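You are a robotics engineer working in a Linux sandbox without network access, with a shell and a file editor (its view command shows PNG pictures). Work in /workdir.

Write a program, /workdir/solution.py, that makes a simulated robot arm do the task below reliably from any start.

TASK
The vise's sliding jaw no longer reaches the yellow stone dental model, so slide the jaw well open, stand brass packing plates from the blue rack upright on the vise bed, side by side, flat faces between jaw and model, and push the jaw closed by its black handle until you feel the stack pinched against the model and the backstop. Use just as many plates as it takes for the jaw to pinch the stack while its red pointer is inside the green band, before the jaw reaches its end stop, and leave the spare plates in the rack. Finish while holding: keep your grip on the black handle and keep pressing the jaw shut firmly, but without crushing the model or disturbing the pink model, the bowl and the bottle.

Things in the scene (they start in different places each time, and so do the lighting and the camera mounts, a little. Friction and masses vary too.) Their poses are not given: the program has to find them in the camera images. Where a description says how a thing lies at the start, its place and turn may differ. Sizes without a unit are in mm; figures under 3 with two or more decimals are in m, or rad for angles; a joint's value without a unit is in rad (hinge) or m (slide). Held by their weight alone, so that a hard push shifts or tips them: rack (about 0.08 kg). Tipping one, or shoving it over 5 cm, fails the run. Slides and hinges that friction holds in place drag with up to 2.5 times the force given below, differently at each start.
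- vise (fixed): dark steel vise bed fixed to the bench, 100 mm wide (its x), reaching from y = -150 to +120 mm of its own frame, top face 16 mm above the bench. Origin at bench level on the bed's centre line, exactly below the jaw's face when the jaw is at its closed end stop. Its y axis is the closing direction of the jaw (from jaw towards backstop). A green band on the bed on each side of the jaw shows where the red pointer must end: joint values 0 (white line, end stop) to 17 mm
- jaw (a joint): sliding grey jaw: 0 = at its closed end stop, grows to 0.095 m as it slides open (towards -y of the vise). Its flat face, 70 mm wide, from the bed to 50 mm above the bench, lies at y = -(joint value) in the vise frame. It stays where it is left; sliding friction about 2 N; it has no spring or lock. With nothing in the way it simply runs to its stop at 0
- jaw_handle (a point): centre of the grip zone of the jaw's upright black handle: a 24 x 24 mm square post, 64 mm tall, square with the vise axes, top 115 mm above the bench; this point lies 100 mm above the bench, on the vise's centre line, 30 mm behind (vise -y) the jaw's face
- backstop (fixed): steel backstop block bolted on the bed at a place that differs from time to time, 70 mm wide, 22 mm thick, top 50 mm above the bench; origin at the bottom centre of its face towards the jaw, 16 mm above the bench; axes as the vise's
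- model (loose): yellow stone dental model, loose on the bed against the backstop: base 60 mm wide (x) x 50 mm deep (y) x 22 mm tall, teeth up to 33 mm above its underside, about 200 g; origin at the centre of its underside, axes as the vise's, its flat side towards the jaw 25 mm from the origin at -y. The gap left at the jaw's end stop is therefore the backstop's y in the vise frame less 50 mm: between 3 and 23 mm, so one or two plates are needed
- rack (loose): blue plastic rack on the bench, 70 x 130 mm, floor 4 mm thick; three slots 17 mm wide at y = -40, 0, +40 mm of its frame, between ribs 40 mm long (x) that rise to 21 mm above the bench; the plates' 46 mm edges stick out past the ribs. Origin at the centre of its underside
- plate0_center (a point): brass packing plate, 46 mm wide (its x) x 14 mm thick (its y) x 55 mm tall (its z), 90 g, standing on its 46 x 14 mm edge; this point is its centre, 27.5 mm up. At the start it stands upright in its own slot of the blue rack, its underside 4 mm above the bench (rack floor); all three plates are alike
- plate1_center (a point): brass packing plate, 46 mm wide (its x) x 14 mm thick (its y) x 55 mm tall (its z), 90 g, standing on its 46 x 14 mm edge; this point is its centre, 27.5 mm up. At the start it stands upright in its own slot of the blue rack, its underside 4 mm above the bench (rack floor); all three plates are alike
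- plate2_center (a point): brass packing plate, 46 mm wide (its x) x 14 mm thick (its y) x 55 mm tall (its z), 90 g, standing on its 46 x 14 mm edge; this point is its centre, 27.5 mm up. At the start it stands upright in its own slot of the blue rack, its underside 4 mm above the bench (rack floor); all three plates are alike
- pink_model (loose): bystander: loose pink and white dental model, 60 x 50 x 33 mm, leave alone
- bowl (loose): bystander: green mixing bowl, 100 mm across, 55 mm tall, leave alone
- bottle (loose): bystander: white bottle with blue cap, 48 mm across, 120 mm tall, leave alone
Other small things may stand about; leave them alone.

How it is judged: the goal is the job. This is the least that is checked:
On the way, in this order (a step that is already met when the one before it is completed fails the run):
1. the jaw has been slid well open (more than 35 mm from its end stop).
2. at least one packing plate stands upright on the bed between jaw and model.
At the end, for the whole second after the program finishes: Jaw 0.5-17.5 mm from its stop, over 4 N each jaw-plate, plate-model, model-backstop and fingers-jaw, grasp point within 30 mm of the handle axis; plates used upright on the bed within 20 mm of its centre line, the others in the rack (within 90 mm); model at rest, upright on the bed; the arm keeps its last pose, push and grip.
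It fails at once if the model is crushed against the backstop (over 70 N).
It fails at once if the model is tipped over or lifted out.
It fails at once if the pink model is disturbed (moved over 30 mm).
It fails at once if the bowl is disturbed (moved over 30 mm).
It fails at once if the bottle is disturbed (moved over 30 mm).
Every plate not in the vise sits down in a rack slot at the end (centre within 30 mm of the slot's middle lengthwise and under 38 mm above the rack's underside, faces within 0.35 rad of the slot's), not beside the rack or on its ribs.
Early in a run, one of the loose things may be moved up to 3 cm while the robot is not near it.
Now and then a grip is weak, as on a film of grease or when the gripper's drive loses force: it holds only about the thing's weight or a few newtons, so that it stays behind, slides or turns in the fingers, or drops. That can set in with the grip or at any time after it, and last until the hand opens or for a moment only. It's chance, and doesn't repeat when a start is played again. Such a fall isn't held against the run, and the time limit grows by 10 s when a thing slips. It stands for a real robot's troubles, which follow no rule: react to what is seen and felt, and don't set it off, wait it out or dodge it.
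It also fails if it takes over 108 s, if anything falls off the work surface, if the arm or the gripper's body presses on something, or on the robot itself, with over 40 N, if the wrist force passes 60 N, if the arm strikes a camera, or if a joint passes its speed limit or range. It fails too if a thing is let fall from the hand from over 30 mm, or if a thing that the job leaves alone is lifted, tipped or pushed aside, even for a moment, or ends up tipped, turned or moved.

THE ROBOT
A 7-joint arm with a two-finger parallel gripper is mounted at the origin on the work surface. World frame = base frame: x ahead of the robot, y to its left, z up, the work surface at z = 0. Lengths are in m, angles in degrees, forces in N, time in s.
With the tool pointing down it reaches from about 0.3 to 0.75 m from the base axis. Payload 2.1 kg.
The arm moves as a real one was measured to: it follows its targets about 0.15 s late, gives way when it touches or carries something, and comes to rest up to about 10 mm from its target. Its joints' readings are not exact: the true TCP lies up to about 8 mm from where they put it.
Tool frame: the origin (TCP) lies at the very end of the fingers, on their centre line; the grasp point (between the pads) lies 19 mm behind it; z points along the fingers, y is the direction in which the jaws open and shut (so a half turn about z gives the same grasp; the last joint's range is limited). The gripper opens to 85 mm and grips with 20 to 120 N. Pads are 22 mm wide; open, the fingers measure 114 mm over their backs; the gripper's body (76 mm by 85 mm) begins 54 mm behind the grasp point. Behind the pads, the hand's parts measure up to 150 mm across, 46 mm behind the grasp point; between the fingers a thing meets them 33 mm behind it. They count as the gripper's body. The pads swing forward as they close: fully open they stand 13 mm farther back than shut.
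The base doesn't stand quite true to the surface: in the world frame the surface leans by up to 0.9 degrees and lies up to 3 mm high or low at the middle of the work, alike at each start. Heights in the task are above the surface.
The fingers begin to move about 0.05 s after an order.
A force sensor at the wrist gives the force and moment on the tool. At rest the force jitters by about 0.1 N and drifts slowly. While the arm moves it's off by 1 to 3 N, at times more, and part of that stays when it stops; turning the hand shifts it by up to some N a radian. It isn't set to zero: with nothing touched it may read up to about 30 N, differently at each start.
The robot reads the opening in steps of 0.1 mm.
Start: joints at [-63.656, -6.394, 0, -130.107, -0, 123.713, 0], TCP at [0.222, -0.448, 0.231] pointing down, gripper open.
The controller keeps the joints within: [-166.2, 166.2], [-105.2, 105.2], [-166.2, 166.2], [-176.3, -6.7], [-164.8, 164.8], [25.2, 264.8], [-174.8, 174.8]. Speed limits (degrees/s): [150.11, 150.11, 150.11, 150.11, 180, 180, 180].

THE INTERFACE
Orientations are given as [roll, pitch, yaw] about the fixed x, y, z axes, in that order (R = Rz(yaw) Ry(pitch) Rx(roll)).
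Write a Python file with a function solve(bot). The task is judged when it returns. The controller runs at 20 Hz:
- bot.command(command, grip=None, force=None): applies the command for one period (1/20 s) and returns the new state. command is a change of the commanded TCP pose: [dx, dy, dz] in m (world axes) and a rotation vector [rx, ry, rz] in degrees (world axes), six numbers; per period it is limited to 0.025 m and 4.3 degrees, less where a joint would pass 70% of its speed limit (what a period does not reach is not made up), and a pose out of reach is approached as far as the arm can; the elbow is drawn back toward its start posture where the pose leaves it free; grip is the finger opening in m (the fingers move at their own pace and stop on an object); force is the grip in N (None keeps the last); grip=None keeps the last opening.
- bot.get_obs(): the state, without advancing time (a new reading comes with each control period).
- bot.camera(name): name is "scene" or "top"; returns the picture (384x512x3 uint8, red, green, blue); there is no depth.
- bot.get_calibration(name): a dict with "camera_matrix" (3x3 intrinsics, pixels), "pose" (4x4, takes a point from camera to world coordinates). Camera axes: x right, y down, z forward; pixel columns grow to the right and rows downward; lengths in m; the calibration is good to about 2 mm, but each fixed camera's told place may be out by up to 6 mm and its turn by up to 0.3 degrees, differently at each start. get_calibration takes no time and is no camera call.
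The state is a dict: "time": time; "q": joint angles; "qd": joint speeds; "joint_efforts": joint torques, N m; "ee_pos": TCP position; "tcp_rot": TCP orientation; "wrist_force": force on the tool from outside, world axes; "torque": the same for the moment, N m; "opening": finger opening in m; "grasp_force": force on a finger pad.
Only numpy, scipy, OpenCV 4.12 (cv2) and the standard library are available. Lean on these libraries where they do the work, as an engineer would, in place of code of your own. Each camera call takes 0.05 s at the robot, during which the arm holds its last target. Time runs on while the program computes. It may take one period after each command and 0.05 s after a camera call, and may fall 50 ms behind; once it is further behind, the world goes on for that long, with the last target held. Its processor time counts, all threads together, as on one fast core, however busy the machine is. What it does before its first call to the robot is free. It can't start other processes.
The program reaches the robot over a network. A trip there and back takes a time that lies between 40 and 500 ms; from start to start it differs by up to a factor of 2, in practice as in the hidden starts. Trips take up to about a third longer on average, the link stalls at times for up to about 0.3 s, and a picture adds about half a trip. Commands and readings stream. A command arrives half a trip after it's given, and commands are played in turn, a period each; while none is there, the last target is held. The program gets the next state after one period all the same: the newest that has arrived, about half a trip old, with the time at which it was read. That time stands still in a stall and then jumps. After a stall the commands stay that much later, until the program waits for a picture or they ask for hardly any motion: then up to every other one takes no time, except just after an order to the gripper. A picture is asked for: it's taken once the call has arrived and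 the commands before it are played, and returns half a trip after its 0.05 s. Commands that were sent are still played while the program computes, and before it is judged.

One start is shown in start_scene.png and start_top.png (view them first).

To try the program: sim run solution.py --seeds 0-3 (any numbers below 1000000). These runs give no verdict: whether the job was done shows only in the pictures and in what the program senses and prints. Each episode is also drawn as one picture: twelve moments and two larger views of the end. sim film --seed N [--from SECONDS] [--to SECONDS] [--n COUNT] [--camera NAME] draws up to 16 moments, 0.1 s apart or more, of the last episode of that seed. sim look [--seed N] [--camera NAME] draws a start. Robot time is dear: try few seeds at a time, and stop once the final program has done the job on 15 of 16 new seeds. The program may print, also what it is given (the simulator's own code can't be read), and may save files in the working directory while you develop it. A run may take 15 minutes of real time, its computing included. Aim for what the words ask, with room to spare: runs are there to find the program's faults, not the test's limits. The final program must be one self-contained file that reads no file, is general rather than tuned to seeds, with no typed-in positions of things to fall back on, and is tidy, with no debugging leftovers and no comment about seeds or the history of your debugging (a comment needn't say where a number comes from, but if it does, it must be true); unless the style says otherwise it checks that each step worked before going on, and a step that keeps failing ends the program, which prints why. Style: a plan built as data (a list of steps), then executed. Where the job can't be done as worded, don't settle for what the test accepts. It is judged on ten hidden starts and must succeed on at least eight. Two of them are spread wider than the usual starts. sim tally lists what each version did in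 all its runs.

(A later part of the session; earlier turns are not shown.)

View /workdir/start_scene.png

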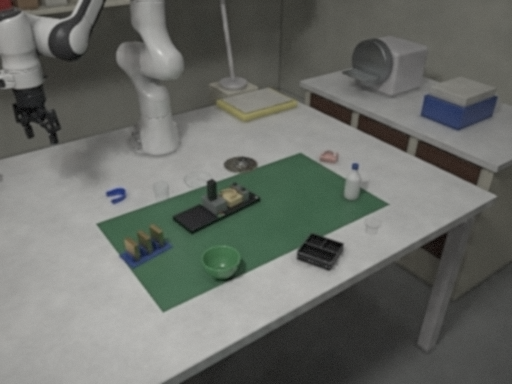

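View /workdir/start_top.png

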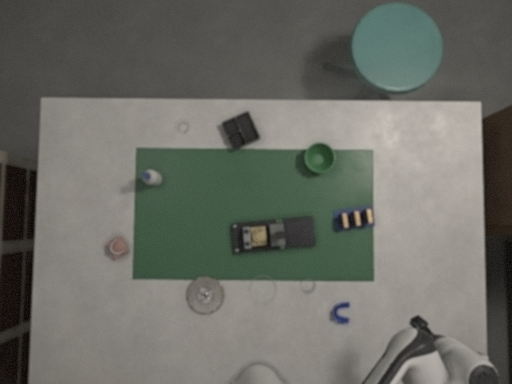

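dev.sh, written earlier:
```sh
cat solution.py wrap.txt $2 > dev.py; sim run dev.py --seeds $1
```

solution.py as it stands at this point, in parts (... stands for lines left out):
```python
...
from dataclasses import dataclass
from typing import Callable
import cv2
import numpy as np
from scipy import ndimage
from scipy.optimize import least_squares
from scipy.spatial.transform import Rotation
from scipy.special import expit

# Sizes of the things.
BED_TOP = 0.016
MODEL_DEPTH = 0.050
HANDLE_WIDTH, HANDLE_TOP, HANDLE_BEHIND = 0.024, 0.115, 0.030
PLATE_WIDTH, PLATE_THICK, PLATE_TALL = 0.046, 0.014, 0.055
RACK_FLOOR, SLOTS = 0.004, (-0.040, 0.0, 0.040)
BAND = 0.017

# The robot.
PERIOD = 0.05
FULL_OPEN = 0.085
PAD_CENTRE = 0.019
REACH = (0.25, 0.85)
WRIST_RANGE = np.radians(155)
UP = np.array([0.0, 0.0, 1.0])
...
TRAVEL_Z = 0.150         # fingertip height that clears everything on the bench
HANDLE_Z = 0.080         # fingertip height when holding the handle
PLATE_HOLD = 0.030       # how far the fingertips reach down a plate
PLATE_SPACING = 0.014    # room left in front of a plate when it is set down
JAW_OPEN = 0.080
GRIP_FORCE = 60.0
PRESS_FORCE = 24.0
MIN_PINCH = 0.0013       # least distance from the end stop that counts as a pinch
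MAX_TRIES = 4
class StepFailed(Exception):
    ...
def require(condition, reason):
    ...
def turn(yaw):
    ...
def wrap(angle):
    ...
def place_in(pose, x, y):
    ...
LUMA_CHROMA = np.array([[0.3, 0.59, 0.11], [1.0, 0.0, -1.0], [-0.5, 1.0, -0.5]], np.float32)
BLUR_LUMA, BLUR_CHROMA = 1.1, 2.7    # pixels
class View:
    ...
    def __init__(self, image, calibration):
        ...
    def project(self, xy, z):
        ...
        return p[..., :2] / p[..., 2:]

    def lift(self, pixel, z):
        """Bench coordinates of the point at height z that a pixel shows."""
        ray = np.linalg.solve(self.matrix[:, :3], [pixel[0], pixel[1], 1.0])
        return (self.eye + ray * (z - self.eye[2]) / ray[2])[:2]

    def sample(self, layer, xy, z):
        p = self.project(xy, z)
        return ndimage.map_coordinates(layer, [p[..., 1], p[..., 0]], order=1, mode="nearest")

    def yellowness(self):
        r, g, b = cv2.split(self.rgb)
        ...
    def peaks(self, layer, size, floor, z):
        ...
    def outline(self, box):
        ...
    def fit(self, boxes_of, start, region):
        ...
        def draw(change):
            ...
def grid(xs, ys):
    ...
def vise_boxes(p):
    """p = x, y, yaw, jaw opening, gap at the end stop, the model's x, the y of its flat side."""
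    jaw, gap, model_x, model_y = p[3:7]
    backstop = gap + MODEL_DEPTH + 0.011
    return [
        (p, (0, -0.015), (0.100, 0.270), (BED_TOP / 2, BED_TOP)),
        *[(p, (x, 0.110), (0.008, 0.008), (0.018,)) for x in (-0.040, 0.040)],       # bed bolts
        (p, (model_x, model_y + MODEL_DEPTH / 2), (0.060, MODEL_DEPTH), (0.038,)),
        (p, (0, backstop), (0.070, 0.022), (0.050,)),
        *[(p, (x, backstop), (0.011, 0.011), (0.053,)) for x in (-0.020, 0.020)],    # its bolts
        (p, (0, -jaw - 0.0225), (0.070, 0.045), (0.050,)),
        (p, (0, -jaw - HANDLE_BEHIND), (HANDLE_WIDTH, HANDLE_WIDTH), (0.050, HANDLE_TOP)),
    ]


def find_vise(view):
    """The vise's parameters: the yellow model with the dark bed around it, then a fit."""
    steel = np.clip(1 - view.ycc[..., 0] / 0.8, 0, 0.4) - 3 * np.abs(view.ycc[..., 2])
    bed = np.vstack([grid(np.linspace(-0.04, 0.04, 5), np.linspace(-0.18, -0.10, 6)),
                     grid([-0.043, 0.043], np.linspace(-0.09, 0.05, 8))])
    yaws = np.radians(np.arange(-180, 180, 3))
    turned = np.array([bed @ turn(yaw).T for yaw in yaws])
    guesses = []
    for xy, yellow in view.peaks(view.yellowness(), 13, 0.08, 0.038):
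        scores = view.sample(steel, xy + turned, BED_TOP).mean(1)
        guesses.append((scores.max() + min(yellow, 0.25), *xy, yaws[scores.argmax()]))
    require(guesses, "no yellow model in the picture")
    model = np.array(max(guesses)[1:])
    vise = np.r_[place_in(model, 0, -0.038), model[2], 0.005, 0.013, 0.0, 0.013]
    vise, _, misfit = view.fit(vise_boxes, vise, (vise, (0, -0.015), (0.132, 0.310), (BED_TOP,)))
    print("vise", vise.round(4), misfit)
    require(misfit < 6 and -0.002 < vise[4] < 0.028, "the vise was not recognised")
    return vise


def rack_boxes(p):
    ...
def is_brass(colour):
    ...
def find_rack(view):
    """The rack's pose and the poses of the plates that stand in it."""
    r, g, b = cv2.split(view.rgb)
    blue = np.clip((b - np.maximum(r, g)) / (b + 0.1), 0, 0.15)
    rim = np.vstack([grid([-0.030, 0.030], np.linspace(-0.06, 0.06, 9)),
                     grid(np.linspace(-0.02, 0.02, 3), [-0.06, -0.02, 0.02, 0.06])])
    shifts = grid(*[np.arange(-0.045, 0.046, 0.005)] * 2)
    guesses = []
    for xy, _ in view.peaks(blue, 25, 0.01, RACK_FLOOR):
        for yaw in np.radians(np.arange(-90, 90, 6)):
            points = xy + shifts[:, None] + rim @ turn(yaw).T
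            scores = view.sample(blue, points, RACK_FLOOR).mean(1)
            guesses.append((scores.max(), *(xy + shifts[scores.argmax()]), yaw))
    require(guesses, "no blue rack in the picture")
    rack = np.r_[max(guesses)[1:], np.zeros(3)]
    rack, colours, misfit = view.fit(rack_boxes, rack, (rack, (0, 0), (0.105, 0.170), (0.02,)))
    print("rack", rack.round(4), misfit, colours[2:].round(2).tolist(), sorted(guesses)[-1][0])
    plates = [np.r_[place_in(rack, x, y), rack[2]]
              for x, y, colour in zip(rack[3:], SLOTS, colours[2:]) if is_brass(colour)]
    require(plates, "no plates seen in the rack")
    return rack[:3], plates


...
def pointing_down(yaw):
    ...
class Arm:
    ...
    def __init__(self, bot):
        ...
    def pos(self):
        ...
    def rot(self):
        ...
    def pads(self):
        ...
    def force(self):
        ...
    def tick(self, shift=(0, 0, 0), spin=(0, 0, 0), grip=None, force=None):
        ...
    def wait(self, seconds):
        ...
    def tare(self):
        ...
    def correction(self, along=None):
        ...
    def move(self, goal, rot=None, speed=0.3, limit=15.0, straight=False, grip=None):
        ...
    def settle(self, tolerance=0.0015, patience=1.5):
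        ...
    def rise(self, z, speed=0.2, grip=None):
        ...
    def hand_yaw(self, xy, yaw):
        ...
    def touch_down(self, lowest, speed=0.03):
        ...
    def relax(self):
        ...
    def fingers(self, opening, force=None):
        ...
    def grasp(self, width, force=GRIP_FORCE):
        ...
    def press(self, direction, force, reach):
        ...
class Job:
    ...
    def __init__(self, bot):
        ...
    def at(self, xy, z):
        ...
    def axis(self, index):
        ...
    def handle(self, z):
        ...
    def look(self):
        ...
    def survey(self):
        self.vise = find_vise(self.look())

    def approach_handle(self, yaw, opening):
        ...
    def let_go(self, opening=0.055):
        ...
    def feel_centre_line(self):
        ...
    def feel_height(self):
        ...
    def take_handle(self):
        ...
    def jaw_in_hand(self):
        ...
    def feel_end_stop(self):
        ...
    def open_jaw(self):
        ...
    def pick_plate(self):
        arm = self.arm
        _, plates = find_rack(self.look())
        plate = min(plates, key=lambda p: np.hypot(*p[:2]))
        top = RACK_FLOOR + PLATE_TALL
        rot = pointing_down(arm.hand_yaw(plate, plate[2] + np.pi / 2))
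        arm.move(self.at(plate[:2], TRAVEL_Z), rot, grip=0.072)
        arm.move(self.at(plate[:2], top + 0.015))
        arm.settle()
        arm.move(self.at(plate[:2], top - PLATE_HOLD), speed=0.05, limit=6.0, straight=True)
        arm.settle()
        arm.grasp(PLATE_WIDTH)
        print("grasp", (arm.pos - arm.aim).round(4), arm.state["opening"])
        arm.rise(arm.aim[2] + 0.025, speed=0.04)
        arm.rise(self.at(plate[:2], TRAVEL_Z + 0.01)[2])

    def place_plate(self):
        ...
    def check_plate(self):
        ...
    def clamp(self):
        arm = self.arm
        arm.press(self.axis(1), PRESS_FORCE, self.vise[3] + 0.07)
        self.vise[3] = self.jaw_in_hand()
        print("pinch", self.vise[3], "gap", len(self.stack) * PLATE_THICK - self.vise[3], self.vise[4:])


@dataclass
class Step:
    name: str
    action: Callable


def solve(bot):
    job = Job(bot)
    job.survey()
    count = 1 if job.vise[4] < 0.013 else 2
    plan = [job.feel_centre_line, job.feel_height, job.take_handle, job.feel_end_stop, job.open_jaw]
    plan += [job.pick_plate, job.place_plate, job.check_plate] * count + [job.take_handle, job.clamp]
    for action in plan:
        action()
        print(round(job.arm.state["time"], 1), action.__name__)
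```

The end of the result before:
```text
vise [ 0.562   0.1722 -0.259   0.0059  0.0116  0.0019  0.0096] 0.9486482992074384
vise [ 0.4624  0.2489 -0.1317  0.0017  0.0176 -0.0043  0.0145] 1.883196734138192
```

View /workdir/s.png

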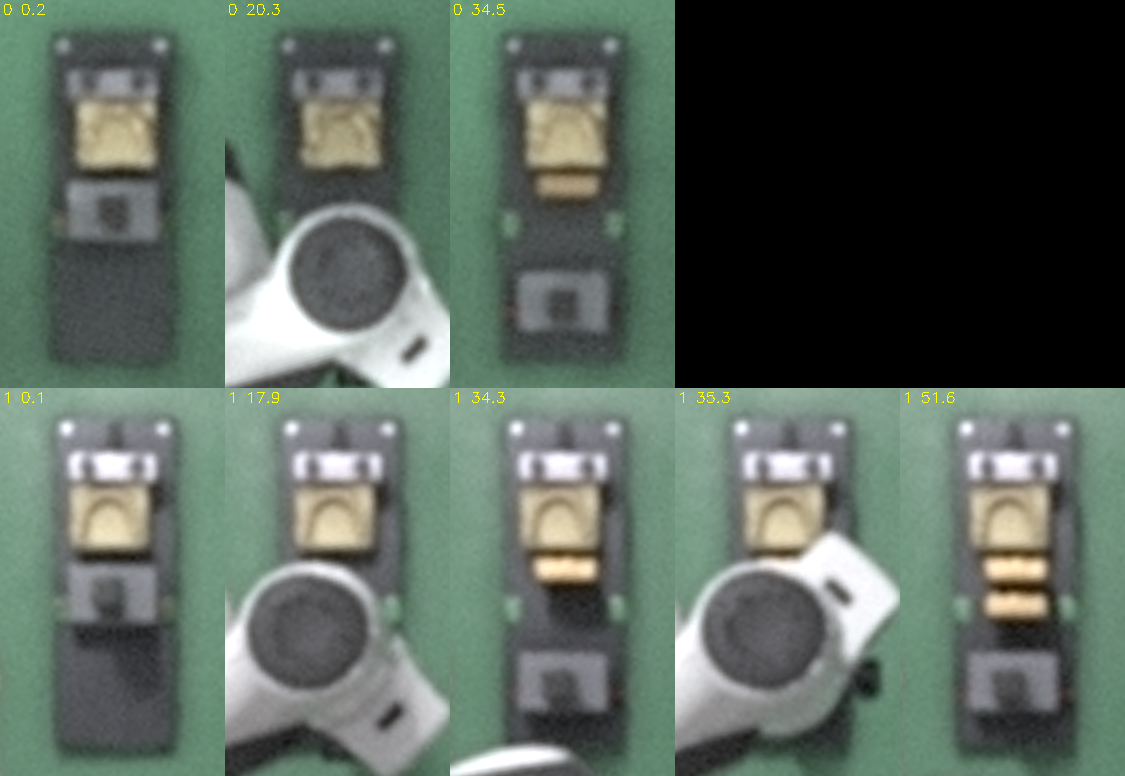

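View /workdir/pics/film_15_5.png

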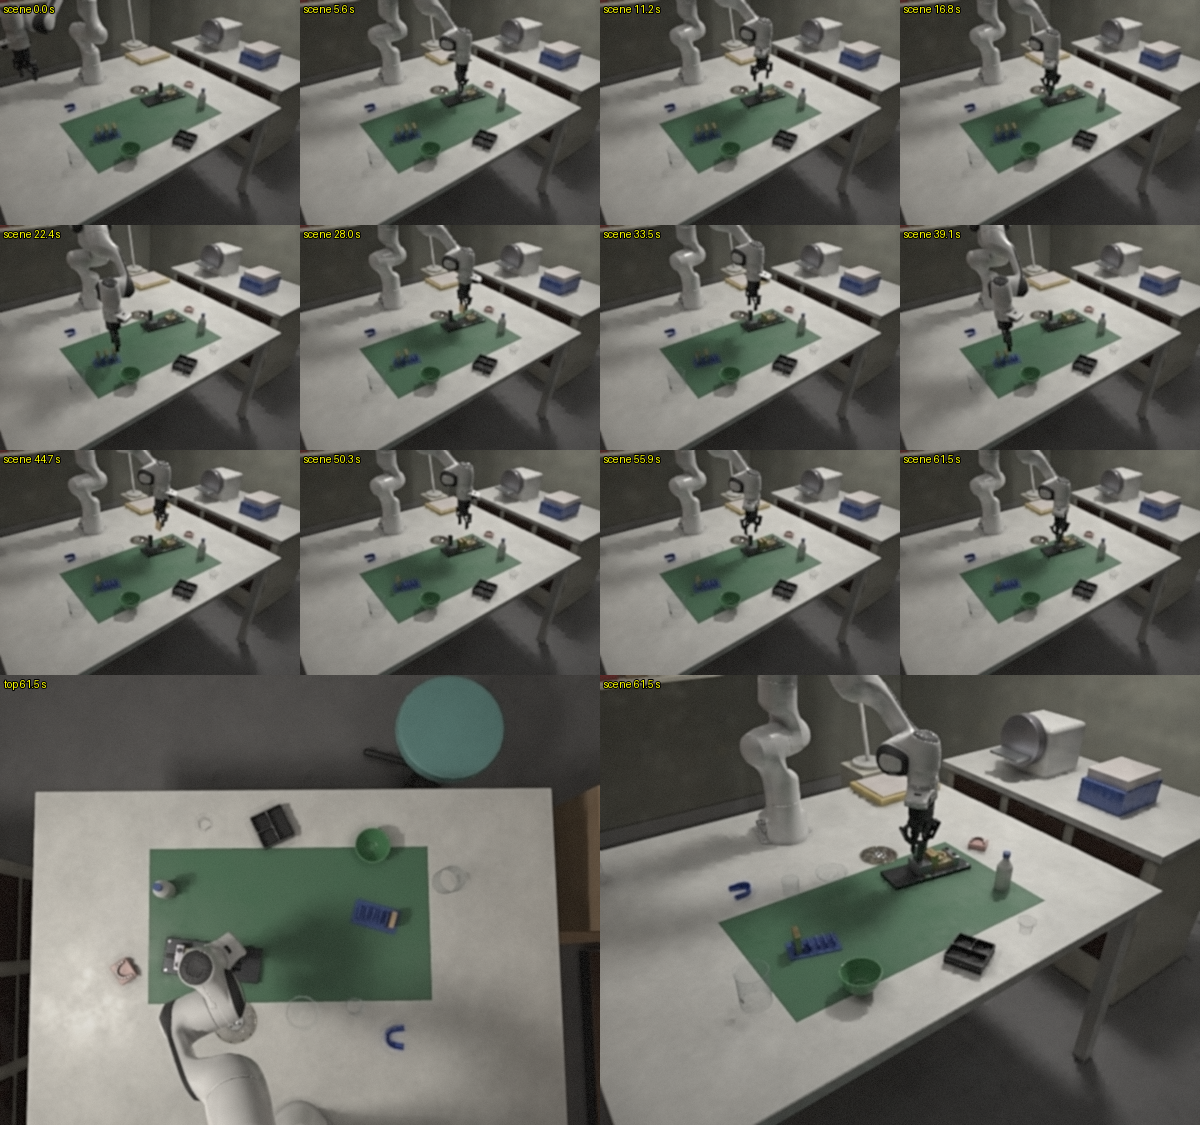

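```bash
cd /workdir; cat > t3.py <<'E'
from solution import *
import pickle,time,builtins
np.set_printoptions(suppress=True,linewidth=200,precision=1)
import solution; solution.print=lambda *a:0
def spot(view,p,x,y,z,sign):
    layer=-sign*ndimage.gaussian_laplace(view.ycc[...,0],1.3)
    loc=grid(np.arange(-.006,.0061,.0002),np.arange(-.009,.0091,.0002))+[x,y]
    uv=view.project(loc@turn(p[2]).T+p[:2],z)
    s=ndimage.map_coordinates(layer,[uv[:,1],uv[:,0]],order=3)
    return np.r_[loc[s.argmax()]*1e3,s.max()*100]
for i in range(12):
    d=pickle.load(open('data/g%02d.pkl'%i,'rb'))
    for k in range(2):
        v=View(d['top'][k],d['cal_top']);p=find_vise(v)
        a=[spot(v,p,x,.11,.018,1) for x in (-.04,.04)];b=[spot(v,p,x,p[4]+.061,.053,-1) for x in (-.02,.02)]
        dy=(a[0][1]+a[1][1])/2-110
        print(i,*a,*b,'g spots %.1f  fit back %.1f model %.1f'%((b[0][1]+b[1][1])/2-61-dy,p[4]*1e3-dy,p[6]*1e3-dy),'dy %.1f'%dy)
E
python3 t3.py
```

```text
0 [-42.  113.4  12.3] [ 37.4 113.8  14.2] [-20.2  84.8   9.5] [19.  84.8  8.5] g spots 20.2  fit back 22.2 model 18.8 dy 3.6
0 [-42.2 113.4  12.2] [ 37.4 113.8  14.1] [-20.2  84.7   9.4] [19.  84.7  8.6] g spots 20.1  fit back 22.3 model 18.9 dy 3.6
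1 [-41.2 112.6   7.9] [ 38.4 111.6   8.7] [-19.8  72.8   6.4] [20.4 72.8  4.7] g spots 9.7  fit back 12.1 model 9.4 dy 2.1
1 [-41.2 112.6   8.2] [ 38.6 111.6   8.6] [-19.6  72.8   6.4] [20.2 73.2  4.8] g spots 9.9  fit back 12.1 model 9.4 dy 2.1
2 [-41.  114.6  11. ] [ 39.4 115.2  13.6] [-21.   81.9  10. ] [18.8 82.1  9.9] g spots 16.1  fit back 18.8 model 14.3 dy 4.9
2 [-41.  114.8  11. ] [ 39.4 115.4  13.7] [-20.6  81.9  10.3] [18.6 81.9 10.3] g spots 15.8  fit back 18.6 model 14.2 dy 5.1
3 [-38.4 112.6  10.1] [ 40.8 113.   10.7] [-19.8  75.7   7.4] [19.2 74.5  8.3] g spots 11.3  fit back 12.5 model 10.1 dy 2.8
3 [-38.4 112.4  10.6] [ 40.6 112.8  11.1] [-19.8  75.5   7.4] [19.2 74.5  8.6] g spots 11.4  fit back 12.7 model 10.3 dy 2.6
4 [-40.2 109.8   7.9] [ 38.4 110.   10.6] [-18.6  72.6   5. ] [20.2 73.2  5.2] g spots 12.0  fit back 11.7 model 9.7 dy -0.1
4 [-40.2 110.    8. ] [ 38.6 110.   10.6] [-18.8  72.6   5. ] [20.2 73.2  5.2] g spots 11.9  fit back 11.6 model 9.6 dy 0.0
5 [-40.2 115.4  16.3] [ 38.8 114.8  13.9] [-19.6  75.6  10.9] [19.6 76.   9.9] g spots 9.7  fit back 12.5 model 9.3 dy 5.1
5 [-40.  115.4  16.5] [ 38.8 114.4  14.5] [-19.6  75.5  11.1] [19.8 76.1 10.4] g spots 9.9  fit back 12.6 model 9.4 dy 4.9
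6 [-40.6 110.   10.5] [ 39.  110.   10.4] [-19.8  77.9   8.1] [20.  78.1  7.2] g spots 17.0  fit back 16.7 model 15.1 dy 0.0
6 [-40.6 109.8  10.5] [ 38.6 110.   10.2] [-19.6  78.1   8.2] [19.8 77.7  7.4] g spots 17.0  fit back 16.8 model 15.3 dy -0.1
7 [-40.2 110.   10.1] [ 39.6 110.    9.3] [-19.4  73.3   6.6] [20.2 73.1  7.1] g spots 12.2  fit back 11.5 model 9.3 dy 0.0
7 [-40.2 110.    9.8] [ 39.8 109.8   9.7] [-19.4  73.2   6.8] [20.  72.8  6.7] g spots 12.1  fit back 11.5 model 9.3 dy -0.1
8 [-38.4 110.8  11. ] [ 40.8 111.6   9.7] [-19.4  82.3   6. ] [19.6 83.1  8.7] g spots 20.5  fit back 21.3 model 19.5 dy 1.2
8 [-38.6 111.4  11.1] [ 40.6 112.2   9.3] [-19.6  83.2   6.2] [19.8 83.8  8.4] g spots 20.7  fit back 21.2 model 19.3 dy 1.8
9 [-39.4 112.4  11.4] [ 39.8 112.4  11.5] [-19.   83.7  10.1] [20.6 83.5  9.5] g spots 20.2  fit back 22.1 model 18.9 dy 2.4
9 [-39.6 112.2  11.5] [ 39.4 112.4  11.5] [-19.   83.7  10.3] [20.2 83.5  9.1] g spots 20.3  fit back 22.2 model 19.0 dy 2.3
10 [-39.8 112.2   7.4] [ 39.  111.2   7.7] [-18.4  68.4   5.7] [21.4 68.6  4.5] g spots 5.8  fit back 6.9 model 5.3 dy 1.7
10 [-39.2 112.2   7.2] [ 39.4 111.    7.6] [-18.2  68.    5.1] [21.2 67.6  4.6] g spots 5.2  fit back 6.8 model 5.4 dy 1.6
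11 [-40.6 110.4   6.1] [ 38.8 110.2   7.3] [-20.6  83.9   5.6] [19.4 83.7  5.4] g spots 22.5  fit back 21.8 model 19.6 dy 0.3
11 [-40.8 110.6   6.4] [ 39.  110.4   7.3] [-20.6  83.8   5.5] [19.2 83.4  5.3] g spots 22.1  fit back 21.5 model 19.4 dy 0.5
```

```bash
cd /workdir; python3 - <<'E'
s=open('solution.py').read()
s=s.replace('''    print("vise", vise.round(4), misfit)
    require(misfit < 6 and -0.002 < vise[4] < 0.028, "the vise was not recognised")
    return vise
''','''
    # Shadows shift the bed's ends but not its bright bolt heads, so these fix the origin.
    spots = -ndimage.gaussian_laplace(view.ycc[..., 0], 1.3)
    near = grid(np.arange(-0.006, 0.006, 0.0003), np.arange(-0.009, 0.009, 0.0003))
    shifts = [near[view.sample(spots, (near + bolt) @ turn(vise[2]).T + vise[:2], 0.018,
                               order=3).argmax()] for bolt in BED_BOLTS]
    shift = np.mean(shifts, axis=0)[1]
    vise[:2] = place_in(vise, 0, shift)
    vise[[3, 4, 6]] += [shift, -shift, -shift]
    print("vise", vise.round(4), misfit)
    require(misfit < 6 and -0.002 < vise[4] < 0.028, "the vise was not recognised")
    return vise
''')
s=s.replace('''*[(p, (x, 0.110), (0.008, 0.008), (0.018,)) for x in (-0.040, 0.040)],       # bed bolts''','''*[(p, bolt, (0.008, 0.008), (0.018,)) for bolt in BED_BOLTS],''')
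s=s.replace("# its bolts","# bolts")
s=s.replace("MODEL_DEPTH = 0.050\n","BED_BOLTS = ((-0.040, 0.110), (0.040, 0.110))\nMODEL_DEPTH = 0.050\n")
s=s.replace("def sample(self, layer, xy, z):","def sample(self, layer, xy, z, order=1):").replace("order=1, mode","order=order, mode")
a=s.index("@dataclass\nclass Step")
s=s[:a]+'''def solve(bot):
    job = Job(bot)
    job.survey()
    count = 1 if job.vise[4]+job.vise[6] < 0.027 else 2
    plan = [job.feel_centre_line, job.feel_height, job.take_handle, job.feel_end_stop, job.open_jaw]
    plan += [job.pick_plate, job.place_plate, job.check_plate] * count + [job.take_handle, job.clamp]
    for action in plan:
        action()
    print(round(job.arm.state["time"], 1))
'''
s=s.replace('''        arm.move(self.at(plate[:2], top + 0.015))''','''        self.look()
        arm.move(self.at(plate[:2], top + 0.015))''')
s=s.replace('''    print("rack", rack.round(4), misfit, colours[2:].round(2).tolist(), sorted(guesses)[-1][0])''','''    print("rack", (1e3*rack).round(1).tolist(), round(misfit,1), colours[2:,:2].round(2).tolist())''')
open('solution.py','w').write(s)
E
sh dev.sh 0-3; sh dev.sh 6-9
python3 -c "
import pickle,numpy as np
np.set_printoptions(precision=1,suppress=True,linewidth=200)
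I,L=pickle.load(open('data/r001.pkl','rb'))
for l in L[::2]:
  if 19<l['time']<26: print('%.2f'%l['time'],l['ee_pos']*1e3,(l['cmd']-l['ee_pos'])*1e3,l['tcp_rot'],(l['wrist_force']-L[0]['wrist_force']),l['opening'])
"
```

```text
seed 0: ran (21.16 s, 0.6 s of it while the program computed)
  peaks (forces smoothed over 0.04 s; joint_speed as a share of its limit): {'wrist_N': 24.36, 'joint_speed': 0.45}
  printed:
    vise [ 0.4666  0.1729 -0.2959  0.0115  0.0222 -0.0017  0.0187] 2.0134287499981722
    offset [-0.0006 -0.0011  0.0061]
    rack [566.9, -317.0, 314.0, 7.1, 3.8, 5.1] 3.4 [[0.34, -0.13], [0.06, -0.29], [0.06, -0.31]]
    Traceback (most recent call last):
      File "/workdir/dev.py", line 558, in solve
        try: _solve(P())
             ~~~~~~^^^^^
      File "/workdir/dev.py", line 543, in solve
        action()
        ~~~~~~^^
      File "/workdir/dev.py", line 490, in pick_plate
        _, plates = find_rack(self.look())
                    ~~~~~~~~~^^^^^^^^^^^^^
      File "/workdir/dev.py", line 246, in find_rack
        require(plates, "no plates seen in the rack")
        ~~~~~~~^^^^^^^^^^^^^^^^^^^^^^^^^^^^^^^^^^^^^^
      File "/workdir/dev.py", line 53, in require
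        raise StepFailed(reason)
    program.StepFailed: no plates seen in the rack
    
    log 2
seed 1: ran (47.89 s, 0.39 s of it while the program computed)
  peaks (forces smoothed over 0.04 s; joint_speed as a share of its limit): {'wrist_N': 26.25, 'joint_speed': 0.59}
  printed:
    vise [ 0.6148  0.101   0.2713  0.0058  0.0123 -0.0012  0.0096] 1.4086027857026209
    offset [ 0.0084 -0.0092  0.007 ]
    rack [593.7, -181.6, -382.4, 1.8, 0.4, 2.1] 0.9 [[0.6, 0.43], [0.65, 0.46], [0.68, 0.44]]
    grasp [ 0.0022 -0.0004 -0.0007] 0.045087
    placed -0.002221335556156903 [ 0.003  -0.0001 -0.0002]
    pinch 0.0025597512819741375 gap 0.011440248718025863 [ 0.01231932 -0.00120953  0.00961259]
    46.5
    log 4
seed 2: ran (59.32 s, 0.72 s of it while the program computed)
  peaks (forces smoothed over 0.04 s; joint_speed as a share of its limit): {'wrist_N': 23.74, 'joint_speed': 0.46}
  printed:
    vise [ 0.517   0.1907 -0.2453  0.0076  0.0188 -0.0027  0.0144] 1.5956563387841785
    offset [-0.003  -0.0002  0.0062]
    rack [509.3, -248.2, 89.1, -1.8, -1.2, 1.7] 1.4 [[0.76, 0.48], [0.71, 0.43], [0.76, 0.4]]
    grasp [ 0.0015 -0.0009 -0.0005] 0.045087
    placed -0.0023362348602881597 [ 0.0022  0.0007 -0.0001]
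    rack [509.8, -250.7, 91.5, -0.7, -0.3, 5.5] 1.3 [[0.73, 0.51], [0.78, 0.48], [0.33, -0.32]]
    grasp [ 0.0027 -0.0013  0.0006] 0.044954
    placed -0.0013577049054117815 [ 0.0027  0.0009 -0.0002]
    pinch 0.010451915568095271 gap 0.01754808443190473 [ 0.01883313 -0.00270187  0.0143997 ]
    57.9
    log 5
seed 3: ran (43.07 s, 0.72 s of it while the program computed)
  peaks (forces smoothed over 0.04 s; joint_speed as a share of its limit): {'wrist_N': 23.61, 'joint_speed': 0.56}
  printed:
    vise [0.4503 0.1708 0.0478 0.0064 0.0127 0.0032 0.0103] 2.2339394779083164
    offset [0.0042 0.0067 0.0061]
    rack [435.8, -156.2, -151.4, -1.3, -0.0, -0.6] 1.7 [[0.72, 0.45], [0.76, 0.46], [0.79, 0.41]]
    grasp [ 0.0018  0.0001 -0.0004] 0.044954
    placed -0.0012985448946597408 [ 0.0028  0.001  -0.0002]
    pinch 0.0023547405250614883 gap 0.011645259474938512 [0.01265366 0.00319166 0.0103485 ]
    41.7
    log 3
seed 0 drawn, picture: /workdir/pics/film_19_0.png
seed 1 drawn, picture: /workdir/pics/film_19_1.png
seed 2 drawn, picture: /workdir/pics/film_19_2.png
seed 3 drawn, picture: /workdir/pics/film_19_3.png
4 run
seed 6: ran (62.08 s, 0.64 s of it while the program computed)
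  peaks (forces smoothed over 0.04 s; joint_speed as a share of its limit): {'wrist_N': 23.44, 'joint_speed': 0.61}
  printed:
    vise [ 0.5944  0.1653 -0.0636  0.0012  0.0168 -0.0006  0.0151] 1.1477394910874166
    offset [0.0059 0.0065 0.0066]
    rack [642.9, -248.5, -696.6, -0.4, -1.0, 1.0] 1.0 [[0.94, 0.43], [0.91, 0.49], [0.78, 0.39]]
    grasp [ 0.0021 -0.0002 -0.0002] 0.044954
    placed -0.0027796604675143916 [ 0.0026  0.0004 -0.0001]
    rack [643.3, -248.2, -685.6, -10.4, -1.4, 0.6] 1.0 [[0.47, -0.25], [0.89, 0.47], [0.75, 0.41]]
    grasp [ 0.0016  0.     -0.0007] 0.045087
    placed -0.0031706469591570585 [-0.0001 -0.0003 -0.0001]
    pinch 0.012561963711800739 gap 0.015438036288199262 [ 0.01675211 -0.00061112  0.01512587]
    60.7
    log 8
seed 7: ran (47.76 s, 0.88 s of it while the program computed)
  peaks (forces smoothed over 0.04 s; joint_speed as a share of its limit): {'wrist_N': 26.36, 'joint_speed': 0.45}
  printed:
    vise [ 0.6464  0.1233 -0.1695  0.0039  0.0212  0.0041  0.0194] 1.733100479393078
    offset [0.0069 0.0035 0.007 ]
    rack [416.7, -241.6, 283.2, -0.0, -3.0, -1.1] 1.3 [[0.7, 0.42], [0.66, 0.41], [0.71, 0.45]]
    grasp [ 0.0015 -0.0007 -0.0006] 0.044954
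    placed -0.0010144094980396728 [ 0.0019  0.0006 -0.0001]
    rack [418.1, -245.7, 302.6, -0.4, -2.9, 9.8] 1.3 [[0.67, 0.41], [0.69, 0.44], [0.39, -0.35]]
    grasp [ 0.0012 -0.0005  0.0014] 0.044954
    Traceback (most recent call last):
      File "/workdir/dev.py", line 558, in solve
        try: _solve(P())
             ~~~~~~^^^^^
      File "/workdir/dev.py", line 543, in solve
        action()
        ~~~~~~^^
      File "/workdir/dev.py", line 514, in place_plate
        arm.settle()
        ~~~~~~~~~~^^
      File "/workdir/dev.py", line 334, in settle
        require(np.linalg.norm(self.aim - self.pos) < 0.008, "the arm cannot reach its place")
        ~~~~~~~^^^^^^^^^^^^^^^^^^^^^^^^^^^^^^^^^^^^^^^^^^^^^^^^^^^^^^^^^^^^^^^^^^^^^^^^^^^^^^^
      File "/workdir/dev.py", line 53, in require
        raise StepFailed(reason)
    program.StepFailed: the arm cannot reach its place
    
    log 7
seed 8: ran (21.48 s, 0.72 s of it while the program computed)
  peaks (forces smoothed over 0.04 s; joint_speed as a share of its limit): {'wrist_N': 23.19, 'joint_speed': 0.44}
  printed:
    vise [ 0.5301  0.1812  0.1755  0.0048  0.0116 -0.0036  0.0094] 0.9021982602975842
    offset [0.0029 0.0052 0.0064]
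    rack [465.5, -305.7, -307.8, -1.3, -1.5, -0.3] 6.0 [[0.51, -0.25], [0.01, -0.36], [-0.01, -0.36]]
    Traceback (most recent call last):
      File "/workdir/dev.py", line 558, in solve
        try: _solve(P())
             ~~~~~~^^^^^
      File "/workdir/dev.py", line 543, in solve
        action()
        ~~~~~~^^
      File "/workdir/dev.py", line 490, in pick_plate
        _, plates = find_rack(self.look())
                    ~~~~~~~~~^^^^^^^^^^^^^
      File "/workdir/dev.py", line 246, in find_rack
        require(plates, "no plates seen in the rack")
        ~~~~~~~^^^^^^^^^^^^^^^^^^^^^^^^^^^^^^^^^^^^^^
      File "/workdir/dev.py", line 53, in require
        raise StepFailed(reason)
    program.StepFailed: no plates seen in the rack
    
    log 6
seed 9: ran (63.37 s, 0.6 s of it while the program computed)
  peaks (forces smoothed over 0.04 s; joint_speed as a share of its limit): {'wrist_N': 24.27, 'joint_speed': 0.62}
  printed:
    vise [ 0.6161  0.1174  0.1673  0.002   0.0222 -0.004   0.019 ] 1.2766133958497523
    offset [-0.0024 -0.0016  0.0068]
    rack [628.9, -261.3, -408.4, 2.3, 1.8, 3.0] 0.7 [[0.57, 0.31], [0.56, 0.32], [0.55, 0.28]]
    grasp [ 0.003  -0.001  -0.0011] 0.045087
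    placed -0.003566403487882036 [ 0.0039  0.0003 -0.0002]
    rack [628.9, -261.1, -402.4, 1.8, -13.6, 3.5] 0.9 [[0.6, 0.34], [0.33, -0.25], [0.54, 0.31]]
    grasp [ 0.0021  0.0002 -0.0009] 0.045087
    placed -0.0065925372823435885 [ 0.0028 -0.0002 -0.0025]
    pinch 0.006766549554401875 gap 0.021233450445598125 [ 0.02219629 -0.00403366  0.0190082 ]
    61.9
    log 9
seed 6 drawn, picture: /workdir/pics/film_23_6.png
seed 7 drawn, picture: /workdir/pics/film_23_7.png
seed 8 drawn, picture: /workdir/pics/film_23_8.png
seed 9 drawn, picture: /workdir/pics/film_23_9.png
4 run
19.07 [516.1  -2.4 159.2] [ 37.1 -75.4  -3.2] [179.7  -1.5  23.8] [-1.3  0.1  0.1] 0.071953
19.17 [529.2 -35.9 159.7] [ 36.4 -70.8  -3.7] [179.1  -1.2  31.7] [-1.4 -1.4 -0.7] 0.071953
19.27 [542.1 -68.1 160. ] [ 34.3 -64.   -4. ] [178.7  -0.8  39.6] [ 1.1 -2.1  0.5] 0.071953
19.37 [554.4 -98.2 160. ] [ 30.9 -54.7  -4. ] [178.6  -0.3  47.2] [ 0.3 -0.8  0.3] 0.071953
19.47 [ 565.8 -125.3  159.5] [ 25.9 -42.5  -3.5] [178.6   0.1  54.2] [-0.4 -0.7 -0.1] 0.071953
19.57 [ 575.6 -149.1  158.8] [ 19.6 -26.8  -2.8] [178.7   0.6  60.4] [ 0.5 -1.8 -0.3] 0.071953
19.67 [ 583.6 -167.4  157.8] [12.  -9.6 -4.4] [178.9   0.9  65.5] [-0.1 -1.  -0.9] 0.071953
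19.77 [ 589.6 -178.5  156.6] [  5.9   1.6 -20.3] [179.2   1.1  69.1] [ 0.8 -1.7 -0.5] 0.071953
19.87 [ 593.1 -182.1  154.9] [  2.5   5.2 -43.2] [179.6   1.1  71.2] [ 0.3 -2.1  1.2] 0.071953
19.97 [ 592.7 -179.9  148.2] [  2.9   3.  -58.6] [-179.8    1.    72.1] [ 0.2 -1.8  1.5] 0.071953
20.07 [ 588.8 -176.7  131.3] [  6.8  -0.3 -51.3] [-178.5    1.    72.6] [-0.8 -1.9  1.6] 0.071953
20.17 [ 586.8 -175.8  105.8] [  8.8  -1.2 -25.8] [-177.8    1.1   72.8] [ 0.3 -2.2 -0.6] 0.071953
20.27 [ 586.6 -176.8   82. ] [ 9.  -0.2 -2. ] [-177.6    1.3   72.9] [ 0.3 -1.9 -2.1] 0.071953
20.37 [ 587.4 -177.7   71.5] [8.9 0.7 9.1] [-177.7    1.3   72.9] [ 0.1 -1.8 -2.1] 0.071953
20.47 [ 590.2 -178.4   73.3] [7.5 1.2 8.9] [-178.     1.2   72.9] [ 0.  -1.3  0.1] 0.071953
20.57 [ 593.7 -179.    76.6] [4.5 1.9 6.8] [-178.5    1.1   72.9] [ 0.3 -1.7  0.7] 0.071953
20.67 [ 595.3 -179.    78.1] [3.  2.1 5.8] [-178.6    0.9   72.9] [-0.1 -1.9 -0.1] 0.071953
20.77 [ 595.9 -179.    78.8] [2.2 2.1 5.5] [-178.7    0.8   72.9] [ 0.1 -1.8 -0.3] 0.071953
20.87 [ 596.3 -178.8   79.5] [1.5 2.  5. ] [-178.8    0.7   72.9] [ 0.2 -1.7  0.1] 0.071953
20.97 [ 596.5 -178.7   80. ] [0.9 2.  4.6] [-178.8    0.5   72.9] [ 0.  -1.8  0. ] 0.071953
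21.07 [ 596.7 -178.6   80.5] [0.2 2.  4.1] [-178.9    0.4   73. ] [ 0.1 -1.7  0.2] 0.071953
21.17 [ 596.8 -178.5   80.6] [-0.3  1.9  3.8] [-178.9    0.3   73. ] [ 0.2 -1.9  0.1] 0.071953
21.27 [ 596.9 -178.4   80.7] [-0.9  1.9  3.6] [-178.9    0.2   73.1] [ 0.2 -1.7  0.1] 0.071953
21.37 [ 597.  -178.4   80.6] [-1.5  1.9  3.6] [-179.     0.1   73.1] [ 0.3 -1.6  0.1] 0.071953
21.47 [ 596.7 -178.3   80.3] [-1.7  1.7  3.8] [-179.    -0.    73.1] [ 0.2 -1.7 -0.1] 0.071953
21.57 [ 596.3 -178.    80. ] [-1.7  1.5  4. ] [-179.1   -0.1   73.1] [ 0.  -1.6  0.1] 0.071953
21.67 [ 595.8 -177.9   79.9] [-1.7  1.2  4.2] [-179.2   -0.2   73.1] [ 0.1 -1.7 -0. ] 0.071953
21.77 [ 595.4 -177.7   79.8] [-1.5  0.9  3.8] [-179.3   -0.3   73.1] [ 0.1 -1.9  0.1] 0.071953
21.87 [ 595.1 -177.4   79.9] [-1.3  0.5  1.2] [-179.4   -0.3   73.1] [ 0.3 -1.6 -0.2] 0.071953
21.97 [ 594.7 -177.3   79.9] [-1.1  0.2 -3.5] [-179.5   -0.4   73.1] [ 0.1 -1.8 -0. ] 0.071953
22.07 [ 594.2 -177.1   79.1] [-0.6 -0.2 -8.9] [-179.5   -0.4   73.1] [ 0.3 -1.8 -0. ] 0.071953
22.17 [ 592.8 -176.8   77. ] [  0.9  -0.8 -13.7] [-179.5   -0.5   73.1] [ 0.4 -1.7  0.1] 0.071953
22.27 [ 590.7 -176.2   73.9] [  3.4  -1.7 -17.7] [-179.5   -0.5   73.1] [ 0.1 -1.5  0.8] 0.071953
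22.37 [ 588.9 -175.7   69.5] [  6.   -2.7 -19.8] [-179.6   -0.6   73.1] [-0.1 -1.4  0.7] 0.071953
22.47 [ 588.1 -175.6   63.3] [  8.   -3.3 -19.1] [-179.6   -0.6   73.1] [-0.2 -1.5  0.2] 0.071953
22.57 [ 588.2 -175.8   55.7] [  9.2  -3.6 -15.3] [-179.6   -0.6   73.1] [ 0.3 -2.3  0.1] 0.071953
22.67 [ 588.3 -176.2   48.4] [10.3 -3.8 -9.4] [-179.7   -0.6   73.1] [ 0.1 -1.3 -0.2] 0.071953
22.77 [ 588.7 -176.4   43. ] [ 9.9 -3.6 -4. ] [-179.7   -0.6   73.1] [ 0.1 -1.6 -0.3] 0.071953
22.87 [ 589.8 -176.8   40.3] [ 8.8 -3.2 -1.3] [-179.8   -0.6   73.1] [-0.1 -1.8 -0.3] 0.071953
22.97 [ 591.3 -177.2   40.2] [ 7.6 -3.  -1.7] [-179.9   -0.6   73.1] [-0.  -1.6 -0.3] 0.071953
23.07 [ 592.3 -177.3   40.9] [ 7.2 -3.  -3.4] [180.   -0.7  73.1] [ 0.2 -1.7 -0.2] 0.071953
23.17 [ 592.6 -177.3   41.1] [ 7.4 -3.2 -4.8] [180.   -0.7  73.1] [-0.2 -1.8 -0.1] 0.071953
23.27 [ 592.5 -177.1   40.7] [ 7.8 -3.7 -5.7] [180.   -0.7  73.1] [-0.3 -1.7 -0.1] 0.071953
23.37 [ 592.6 -176.9   39.9] [ 8.1 -4.2 -5.9] [-180.    -0.8   73.1] [-0.2 -1.9  0.1] 0.071953
23.47 [ 592.8 -176.8   38.6] [ 8.3 -4.6 -5.5] [-179.9   -0.8   73.1] [ 0.1 -1.6  0.2] 0.071953
23.57 [ 593.2 -176.9   37.2] [ 8.2 -4.7 -4.8] [-179.9   -0.7   73.1] [-0.3 -1.7 -0.1] 0.071953
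23.67 [ 593.6 -177.3   36. ] [ 8.  -4.7 -4. ] [-179.9   -0.7   73.2] [-0.4 -1.7 -0.4] 0.071953
23.77 [ 594.  -177.6   35.2] [ 7.6 -4.4 -3.2] [-179.9   -0.6   73.3] [-0.1 -1.7 -0.2] 0.071953
23.87 [ 594.4 -177.9   34.6] [ 7.3 -4.1 -2.7] [-179.9   -0.5   73.4] [-0.1 -1.7 -0.1] 0.071953
23.97 [ 594.7 -178.2   34.4] [ 7.  -3.8 -2.5] [-179.9   -0.5   73.5] [-0.1 -1.8  0. ] 0.060249000000000004
24.07 [ 595.1 -178.4   34.5] [ 6.6 -3.6 -2.6] [-180.    -0.5   73.5] [-4.2  0.8 20.7] 0.045486000000000006
24.17 [ 596.5 -178.7   35.5] [ 5.2 -3.3 -3.5] [179.9  -0.5  73.5] [-0.5 -1.7 -0.7] 0.044821
24.27 [ 596.3 -178.7   34.9] [ 5.3 -3.4 -3. ] [179.9  -0.5  73.6] [-0.5 -1.4  3.6] 0.044821
24.37 [ 596.3 -178.7   34.8] [ 5.2 -3.3 -2.5] [179.9  -0.5  73.6] [-0.2 -1.7  1.6] 0.044821
24.47 [ 596.3 -178.7   34.8] [ 4.8 -3.3  0.5] [179.9  -0.5  73.6] [-0.3 -1.5  1.7] 0.044821
24.57 [ 596.3 -178.7   34.8] [ 4.4 -3.2  5.3] [179.9  -0.5  73.6] [-0.5 -1.5  1.7] 0.044821
24.67 [ 596.4 -178.8   34.9] [ 3.9 -3.1 10.9] [179.9  -0.5  73.6] [-0.1 -1.7 -1. ] 0.044821
24.77 [ 597.1 -179.1   35.5] [ 2.8 -2.6 15.8] [179.8  -0.4  73.7] [-0.1 -1.5 -1.3] 0.044821
24.87 [ 599.5 -180.1   37.6] [-0.2 -1.5 17.7] [179.5  -0.4  73.7] [ 0.2 -2.  -1.4] 0.044821
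24.97 [ 602.1 -180.9   41.6] [-4.  -0.2 15.3] [179.1  -0.4  73.7] [ 0.3 -1.7 -0.7] 0.044821
25.07 [ 604.4 -181.6   46.9] [-8.   1.  19.3] [178.6  -0.4  73.7] [ 0.1 -1.3 -1.2] 0.044821
25.17 [ 605.8 -181.9   51.2] [-11.4   1.9  37.5] [178.4  -0.5  73.8] [ 0.3 -2.2 -0.8] 0.044821
25.27 [ 605.6 -181.8   54.6] [-13.2   2.5  62.6] [178.3  -0.5  73.8] [ 0.1 -1.7 -2.3] 0.044821
25.37 [ 606.  -181.7   65.1] [-15.5   3.1  78.5] [178.2  -0.5  73.8] [-0.1 -1.6 -3.1] 0.044821
25.47 [ 606.3 -181.4   88.9] [-17.9   3.4  71.5] [178.   -0.6  73.9] [ 1.3 -2.1 -2.9] 0.044821
25.57 [ 604.9 -180.3  122.3] [-17.8   3.7  40.6] [177.8  -0.7  74. ] [ 1.4 -0.8 -0.9] 0.044821
25.67 [ 600.8 -178.7  153.2] [-15.9   9.5   9.7] [177.7  -0.8  74.1] [ 1.3 -1.4  1.5] 0.044821
25.77 [ 596.  -177.   169.5] [-15.2  21.8  -6.6] [177.9  -0.9  74.1] [-0.2 -1.9  2.5] 0.044821
25.87 [ 591.6 -173.   168. ] [-16.7  37.6  -5.1] [178.4  -1.   74.3] [ 1.  -2.7  0. ] 0.044821
25.97 [ 586.2 -162.6  160.1] [-18.7  51.8   2.8] [179.4  -1.2  74.8] [-0.5 -3.4 -1.1] 0.044821
```

```bash
cd /workdir; python3 -c "
import pickle,numpy as np
np.set_printoptions(precision=1,suppress=True,linewidth=200)
I,L=pickle.load(open('data/r007.pkl','rb'))
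for l in L[-110::3]:
  print('%.2f'%l['time'],l['ee_pos']*1e3,(l['cmd']-l['ee_pos'])*1e3,l['tcp_rot'],l['q'],(l['wrist_force']-L[0]['wrist_force']),l['opening'])
"
cat > id.py <<'E'
import pickle,numpy as np,glob
from scipy.spatial.transform import Rotation as R
np.set_printoptions(precision=3,suppress=True,linewidth=200)
DH=[(0,.333,0),(0,0,-90),(0,.316,90),(.0825,0,90),(-.0825,.384,-90),(0,0,90),(.088,0,90)]
def fk(q,tool):
    T=np.eye(4);Z=[];O=[]
    for (a,d,al),t in zip(DH,np.radians(q)):
        al=np.radians(al);ca,sa,c,s=np.cos(al),np.sin(al),np.cos(t),np.sin(t)
        T=T@[[c,-s,0,a],[s*ca,c*ca,-sa,-sa*d],[s*sa,c*sa,ca,ca*d],[0,0,0,1]];Z.append(T[:3,2]);O.append(T[:3,3])
    p=T[:3,3]+T[:3,2]*tool
    return p,np.cross(Z,p-np.array(O)).T
I,L=pickle.load(open('data/r005.pkl','rb'))
tool=fk(L[0]['q'],0)[0][2]-L[0]['ee_pos'][2];print(tool,[fk(l['q'],tool)[0]-l['ee_pos'] for l in L[::300]])
for lag in (0,1,2,3,4):
  A=[];B=[]
  for n in (0,1,3,4,5,7,8,9):
    I,L=pickle.load(open('data/r%03d.pkl'%n,'rb'))
    for i in range(10,len(L)-2):
        l=L[i]
        if l['opening']<.03:continue
        qd=l['qd'];J=fk(l['q'],tool)[1];qdd=(L[i+1]['qd']-L[i-1]['qd'])*10
        if np.abs(qd).max()>25 or np.abs(qd[[1,3]]).max()<1:continue
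        A.append(np.hstack([J*np.radians(qd),J*np.radians(np.tanh(qd/.7)),J*np.radians(qdd)]));B.append(L[i-lag]['cmd']-l['ee_pos'])
  A=np.vstack(A);B=np.hstack(B);x=np.linalg.lstsq(A,B,rcond=1e-5)[0];print(lag,x.reshape(3,7),np.std(A@x-B),np.std(B))
E
python3 id.py
```

```text
40.70 [ 422.2 -243.    36.9] [ 6.4 -2.  -1.6] [179.8   0.2 -72.7] [ -26.3   13.2   -3.4 -139.7    1.8  152.6   41.4] [ 0.  -0.3  0.3] 0.071953
40.84 [ 422.5 -243.1   37.1] [ 6.1 -1.9 -1.7] [179.9   0.2 -72.7] [ -26.5   13.2   -3.3 -139.7    1.8  152.6   41.4] [-0.  -0.2 -0.2] 0.061446
40.99 [ 423.4 -243.7   37.9] [ 5.2 -1.3 -2.6] [-180.     0.2  -72.7] [ -26.6   13.1   -3.1 -139.6    1.8  152.6   41.4] [ 0.8 -0.9 -0.3] 0.044954
41.15 [ 423.4 -243.5   37.4] [ 5.2 -1.5 -2.1] [180.    0.2 -72.7] [ -26.8   13.2   -3.  -139.6    1.8  152.6   41.4] [ 0.1 -0.3  2.3] 0.044954
41.29 [ 423.4 -243.5   37.4] [ 4.8 -1.3  1.3] [-180.     0.2  -72.7] [ -26.9   13.2   -2.9 -139.6    1.8  152.6   41.4] [-0.3 -0.4  2.1] 0.044954
41.45 [ 423.4 -243.6   37.4] [ 4.4 -1.1  9. ] [-180.     0.3  -72.8] [ -27.    13.2   -2.8 -139.6    1.8  152.6   41.4] [-0.6 -0.2  1.2] 0.044954
41.60 [ 424.4 -243.8   37.9] [ 3.1 -0.7 16.8] [-179.9    0.2  -72.7] [ -27.1   13.2   -2.7 -139.5    1.8  152.6   41.4] [-0.4 -0.1 -1.2] 0.044954
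41.75 [ 427.6 -245.3   41.4] [-1.   1.2 18.5] [-179.5   -0.1  -72.7] [ -27.2   12.9   -2.6 -139.3    1.8  152.6   41.4] [-0.1  0.1 -1.5] 0.044954
41.90 [ 430.9 -246.9   48.9] [-6.3  3.7 20.6] [-179.    -0.6  -72.7] [ -27.2   12.    -2.5 -139.3    1.8  152.4   41.4] [ 0.1  0.  -1.3] 0.044954
42.05 [ 431.2 -247.2   55.1] [-9.3  5.1 51. ] [-178.9   -0.6  -72.8] [ -27.3   11.2   -2.5 -139.3    1.8  151.7   41.4] [ 0.2  0.1 -1.4] 0.044954
42.20 [ 431.1 -247.2   67.3] [-11.8   6.4  79.7] [-178.8   -0.5  -72.8] [ -27.4    9.5   -2.4 -139.3    1.8  149.9   41.4] [-0.2 -0.5 -2.9] 0.044954
42.34 [ 432.5 -246.9  102.7] [-16.    7.4  63.7] [-178.4   -0.5  -72.9] [ -27.5    4.8   -2.4 -138.8    1.8  145.1   41.4] [ 0.4 -0.6 -1.8] 0.044954
42.50 [ 429.8 -244.1  153. ] [-8.  12.5 13.4] [-177.8   -0.5  -72.8] [ -27.6   -1.8   -2.4 -138.2    1.8  138.2   41.4] [ 0.2 -0.8  1.3] 0.044954
42.65 [ 423.5 -239.1  172.8] [12.7 29.3 -6.5] [-177.7   -0.3  -72.7] [ -27.7   -5.    -2.3 -138.5    1.8  135.3   41.4] [-0.3 -0.8  0.8] 0.044954
42.80 [ 424.8 -226.6  167.6] [33.  49.3 -1.2] [-178.3    0.2  -72.8] [ -27.7   -4.8   -0.9 -139.     1.8  135.2   42.9] [-1.2 -0.5 -1.4] 0.044954
42.95 [ 438.4 -199.2  165. ] [46.1 62.   1.3] [-178.7    0.4  -74.1] [ -26.6   -4.4    1.7 -138.9    1.8  135.2   47.9] [-0.8 -1.2 -2.1] 0.044954
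43.09 [ 460.2 -163.2  166.9] [54.  70.8 -0.6] [-178.5    0.2  -76.1] [ -24.4   -3.7    4.4 -137.9    1.8  135.2   54.9] [-0.1 -0.9 -0.1] 0.044954
43.25 [ 489.  -117.   168.9] [56.  71.  -2.5] [-178.1    0.2  -79.3] [ -21.3   -2.     7.4 -135.5    1.8  135.2   64.2] [ 0.8 -0.3 -1.2] 0.044954
43.36 [510.2 -83.5 169.3] [64.4 82.2 -2.9] [-177.7    0.4  -81.8] [ -19.     0.     9.3 -133.2    1.6  135.2   71. ] [-0.1 -0.4 -1. ] 0.044954
43.36 [510.2 -83.5 169.3] [ 91.1 122.4  -2.9] [-177.7    0.4  -81.8] [ -19.     0.     9.3 -133.2    1.6  135.2   71. ] [-0.1 -0.4 -1. ] 0.044954
43.70 [564.5  -3.5 165. ] [58.4 74.9  1.3] [-177.6    0.8  -88.4] [ -12.6    7.7   12.1 -124.2   -1.   134.1   88.4] [ 1.1  2.1 -1.3] 0.044954
43.85 [571.3  -2.7 164.4] [66.1 95.8  1.9] [-177.8    0.9  -90.3] [ -12.2    8.9   11.9 -122.6   -1.3  133.5   90.6] [-1.3 -4.4 -1.1] 0.044954
43.99 [592.2  34.4 170.1] [50.4 66.7 -3.8] [-177.3    1.2  -92.5] [  -9.1   11.6   12.5 -118.2   -2.1  132.3   97.1] [-0.1  0.5 -0.1] 0.044954
44.15 [614.6  80.4 169.9] [ 28.1  20.7 -24.8] [-177.4    1.4  -95. ] [  -4.9   15.9   12.7 -112.2   -3.4  130.5  104.5] [ 1.   0.8 -0.8] 0.044954
44.30 [630.7 100.4 166. ] [ 12.    0.7 -50.7] [-177.9    1.6  -97.1] [  -2.8   19.4   12.5 -107.5   -4.1  129.   108.6] [ 0.2  0.1 -1. ] 0.044954
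44.45 [639.4 104.8 163.1] [  3.3  -3.7 -50.8] [-178.3    1.5  -98.3] [  -1.6   21.4   11.7 -104.9   -4.2  127.9  110.1] [ 0.6 -0.4  0.1] 0.044954
44.59 [637.  102.3 150. ] [  5.7  -1.2 -37.7] [-179.3    1.1  -98.8] [  -1.    22.6   10.9 -104.7   -4.2  127.9  110.4] [ 0.5 -0.5  1.7] 0.044954
44.75 [632.9 101.1 117.5] [11.8 -0.7 -7.2] [179.2   0.7 -99. ] [  -0.2   25.5    9.9 -105.1   -4.4  129.6  110.5] [ 0.3 -0.3 -2.4] 0.044954
44.90 [634.3 101.7 103.4] [13.4 -2.5  7.5] [179.2   0.7 -98.9] [   0.4   26.9    9.3 -105.1   -4.4  131.1  110.5] [ 0.  -0.5 -2.5] 0.044954
45.05 [638.6 102.3 107.1] [12.1 -4.3  6.4] [179.8   0.6 -98.9] [   0.8   26.9    8.9 -104.5   -4.4  131.1  110.5] [-0.5 -0.3 -0.6] 0.044954
45.20 [639.9 101.  107.9] [13.4 -4.3  7.2] [180.    0.4 -98.9] [   1.3   26.9    8.3 -104.4   -4.4  131.1  110.5] [ 0.2 -0.4 -1.2] 0.044954
45.35 [641.4  98.8 108.6] [14.5 -2.9  8.1] [-179.8    0.2  -99.1] [   1.8   26.9    7.7 -104.2   -4.4  131.1  110.5] [-0.2 -0.2 -1.1] 0.044954
45.49 [645.   97.4 111.5] [12.5 -1.7  6.1] [-179.4    0.1  -99.2] [   2.1   26.9    7.2 -103.8   -4.4  131.1  110.5] [-0.1 -0.9 -1.3] 0.044954
45.64 [648.4  95.8 114.3] [9.7 0.1 3.5] [-178.9    0.   -99.3] [   2.5   26.9    6.6 -103.4   -4.4  131.1  110.6] [ 0.3 -1.1 -0.9] 0.044954
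45.79 [651.1  94.5 116.4] [6.8 2.1 0.7] [-178.6   -0.1  -99.3] [   2.8   26.9    6.2 -103.1   -4.4  131.1  110.5] [-0.1 -0.5 -1. ] 0.044954
45.95 [653.6  93.9 117.8] [ 3.2  3.8 -1.9] [-178.3   -0.2  -99.4] [   3.2   27.     5.8 -102.7   -4.4  131.1  110.5] [ 0.  -0.5 -0.7] 0.044954
46.09 [654.9  93.9 117.6] [ 0.1  4.9 -3.1] [-178.2   -0.3  -99.4] [   3.5   27.2    5.5 -102.5   -4.4  131.1  110.5] [ 0.2 -0.5 -0.8] 0.044954
0.28039998820572287 [array([ 0., -0.,  0.]), array([ 0., -0.,  0.]), array([-0.,  0.,  0.]), array([0., 0., 0.])]
0 [[ 0.217  0.154  0.266  0.223  0.036  0.268  0.   ]
 [ 0.333  0.72   0.229  0.127 -0.405  0.791  0.   ]
 [ 0.011  0.019  0.032  0.019  0.011  0.025 -0.   ]] 0.010092048887587074 0.020668115470606464
1 [[ 0.189  0.145  0.224  0.199  0.023  0.243  0.   ]
 [ 0.201  0.572  0.137  0.135 -0.014  0.797  0.   ]
 [ 0.009  0.017  0.023  0.016  0.008  0.023  0.   ]] 0.008286067032032779 0.017457724279026143
2 [[0.156 0.132 0.178 0.172 0.011 0.214 0.   ]
 [0.102 0.436 0.079 0.139 0.308 0.827 0.   ]
 [0.007 0.015 0.015 0.012 0.006 0.019 0.   ]] 0.006689181678775368 0.014289739973130626
3 [[ 0.12   0.113  0.128  0.142 -0.004  0.183  0.   ]
 [ 0.037  0.324  0.054  0.143  0.57   0.88  -0.   ]
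 [ 0.006  0.012  0.008  0.008  0.004  0.015  0.   ]] 0.005422108476966026 0.011247498053723042
4 [[ 0.079  0.086  0.077  0.108 -0.023  0.147  0.   ]
 [ 0.005  0.248  0.059  0.154  0.78   0.945 -0.   ]
 [ 0.006  0.008  0.003  0.005  0.002  0.011  0.   ]] 0.004619710743869124 0.008498405560457027
```

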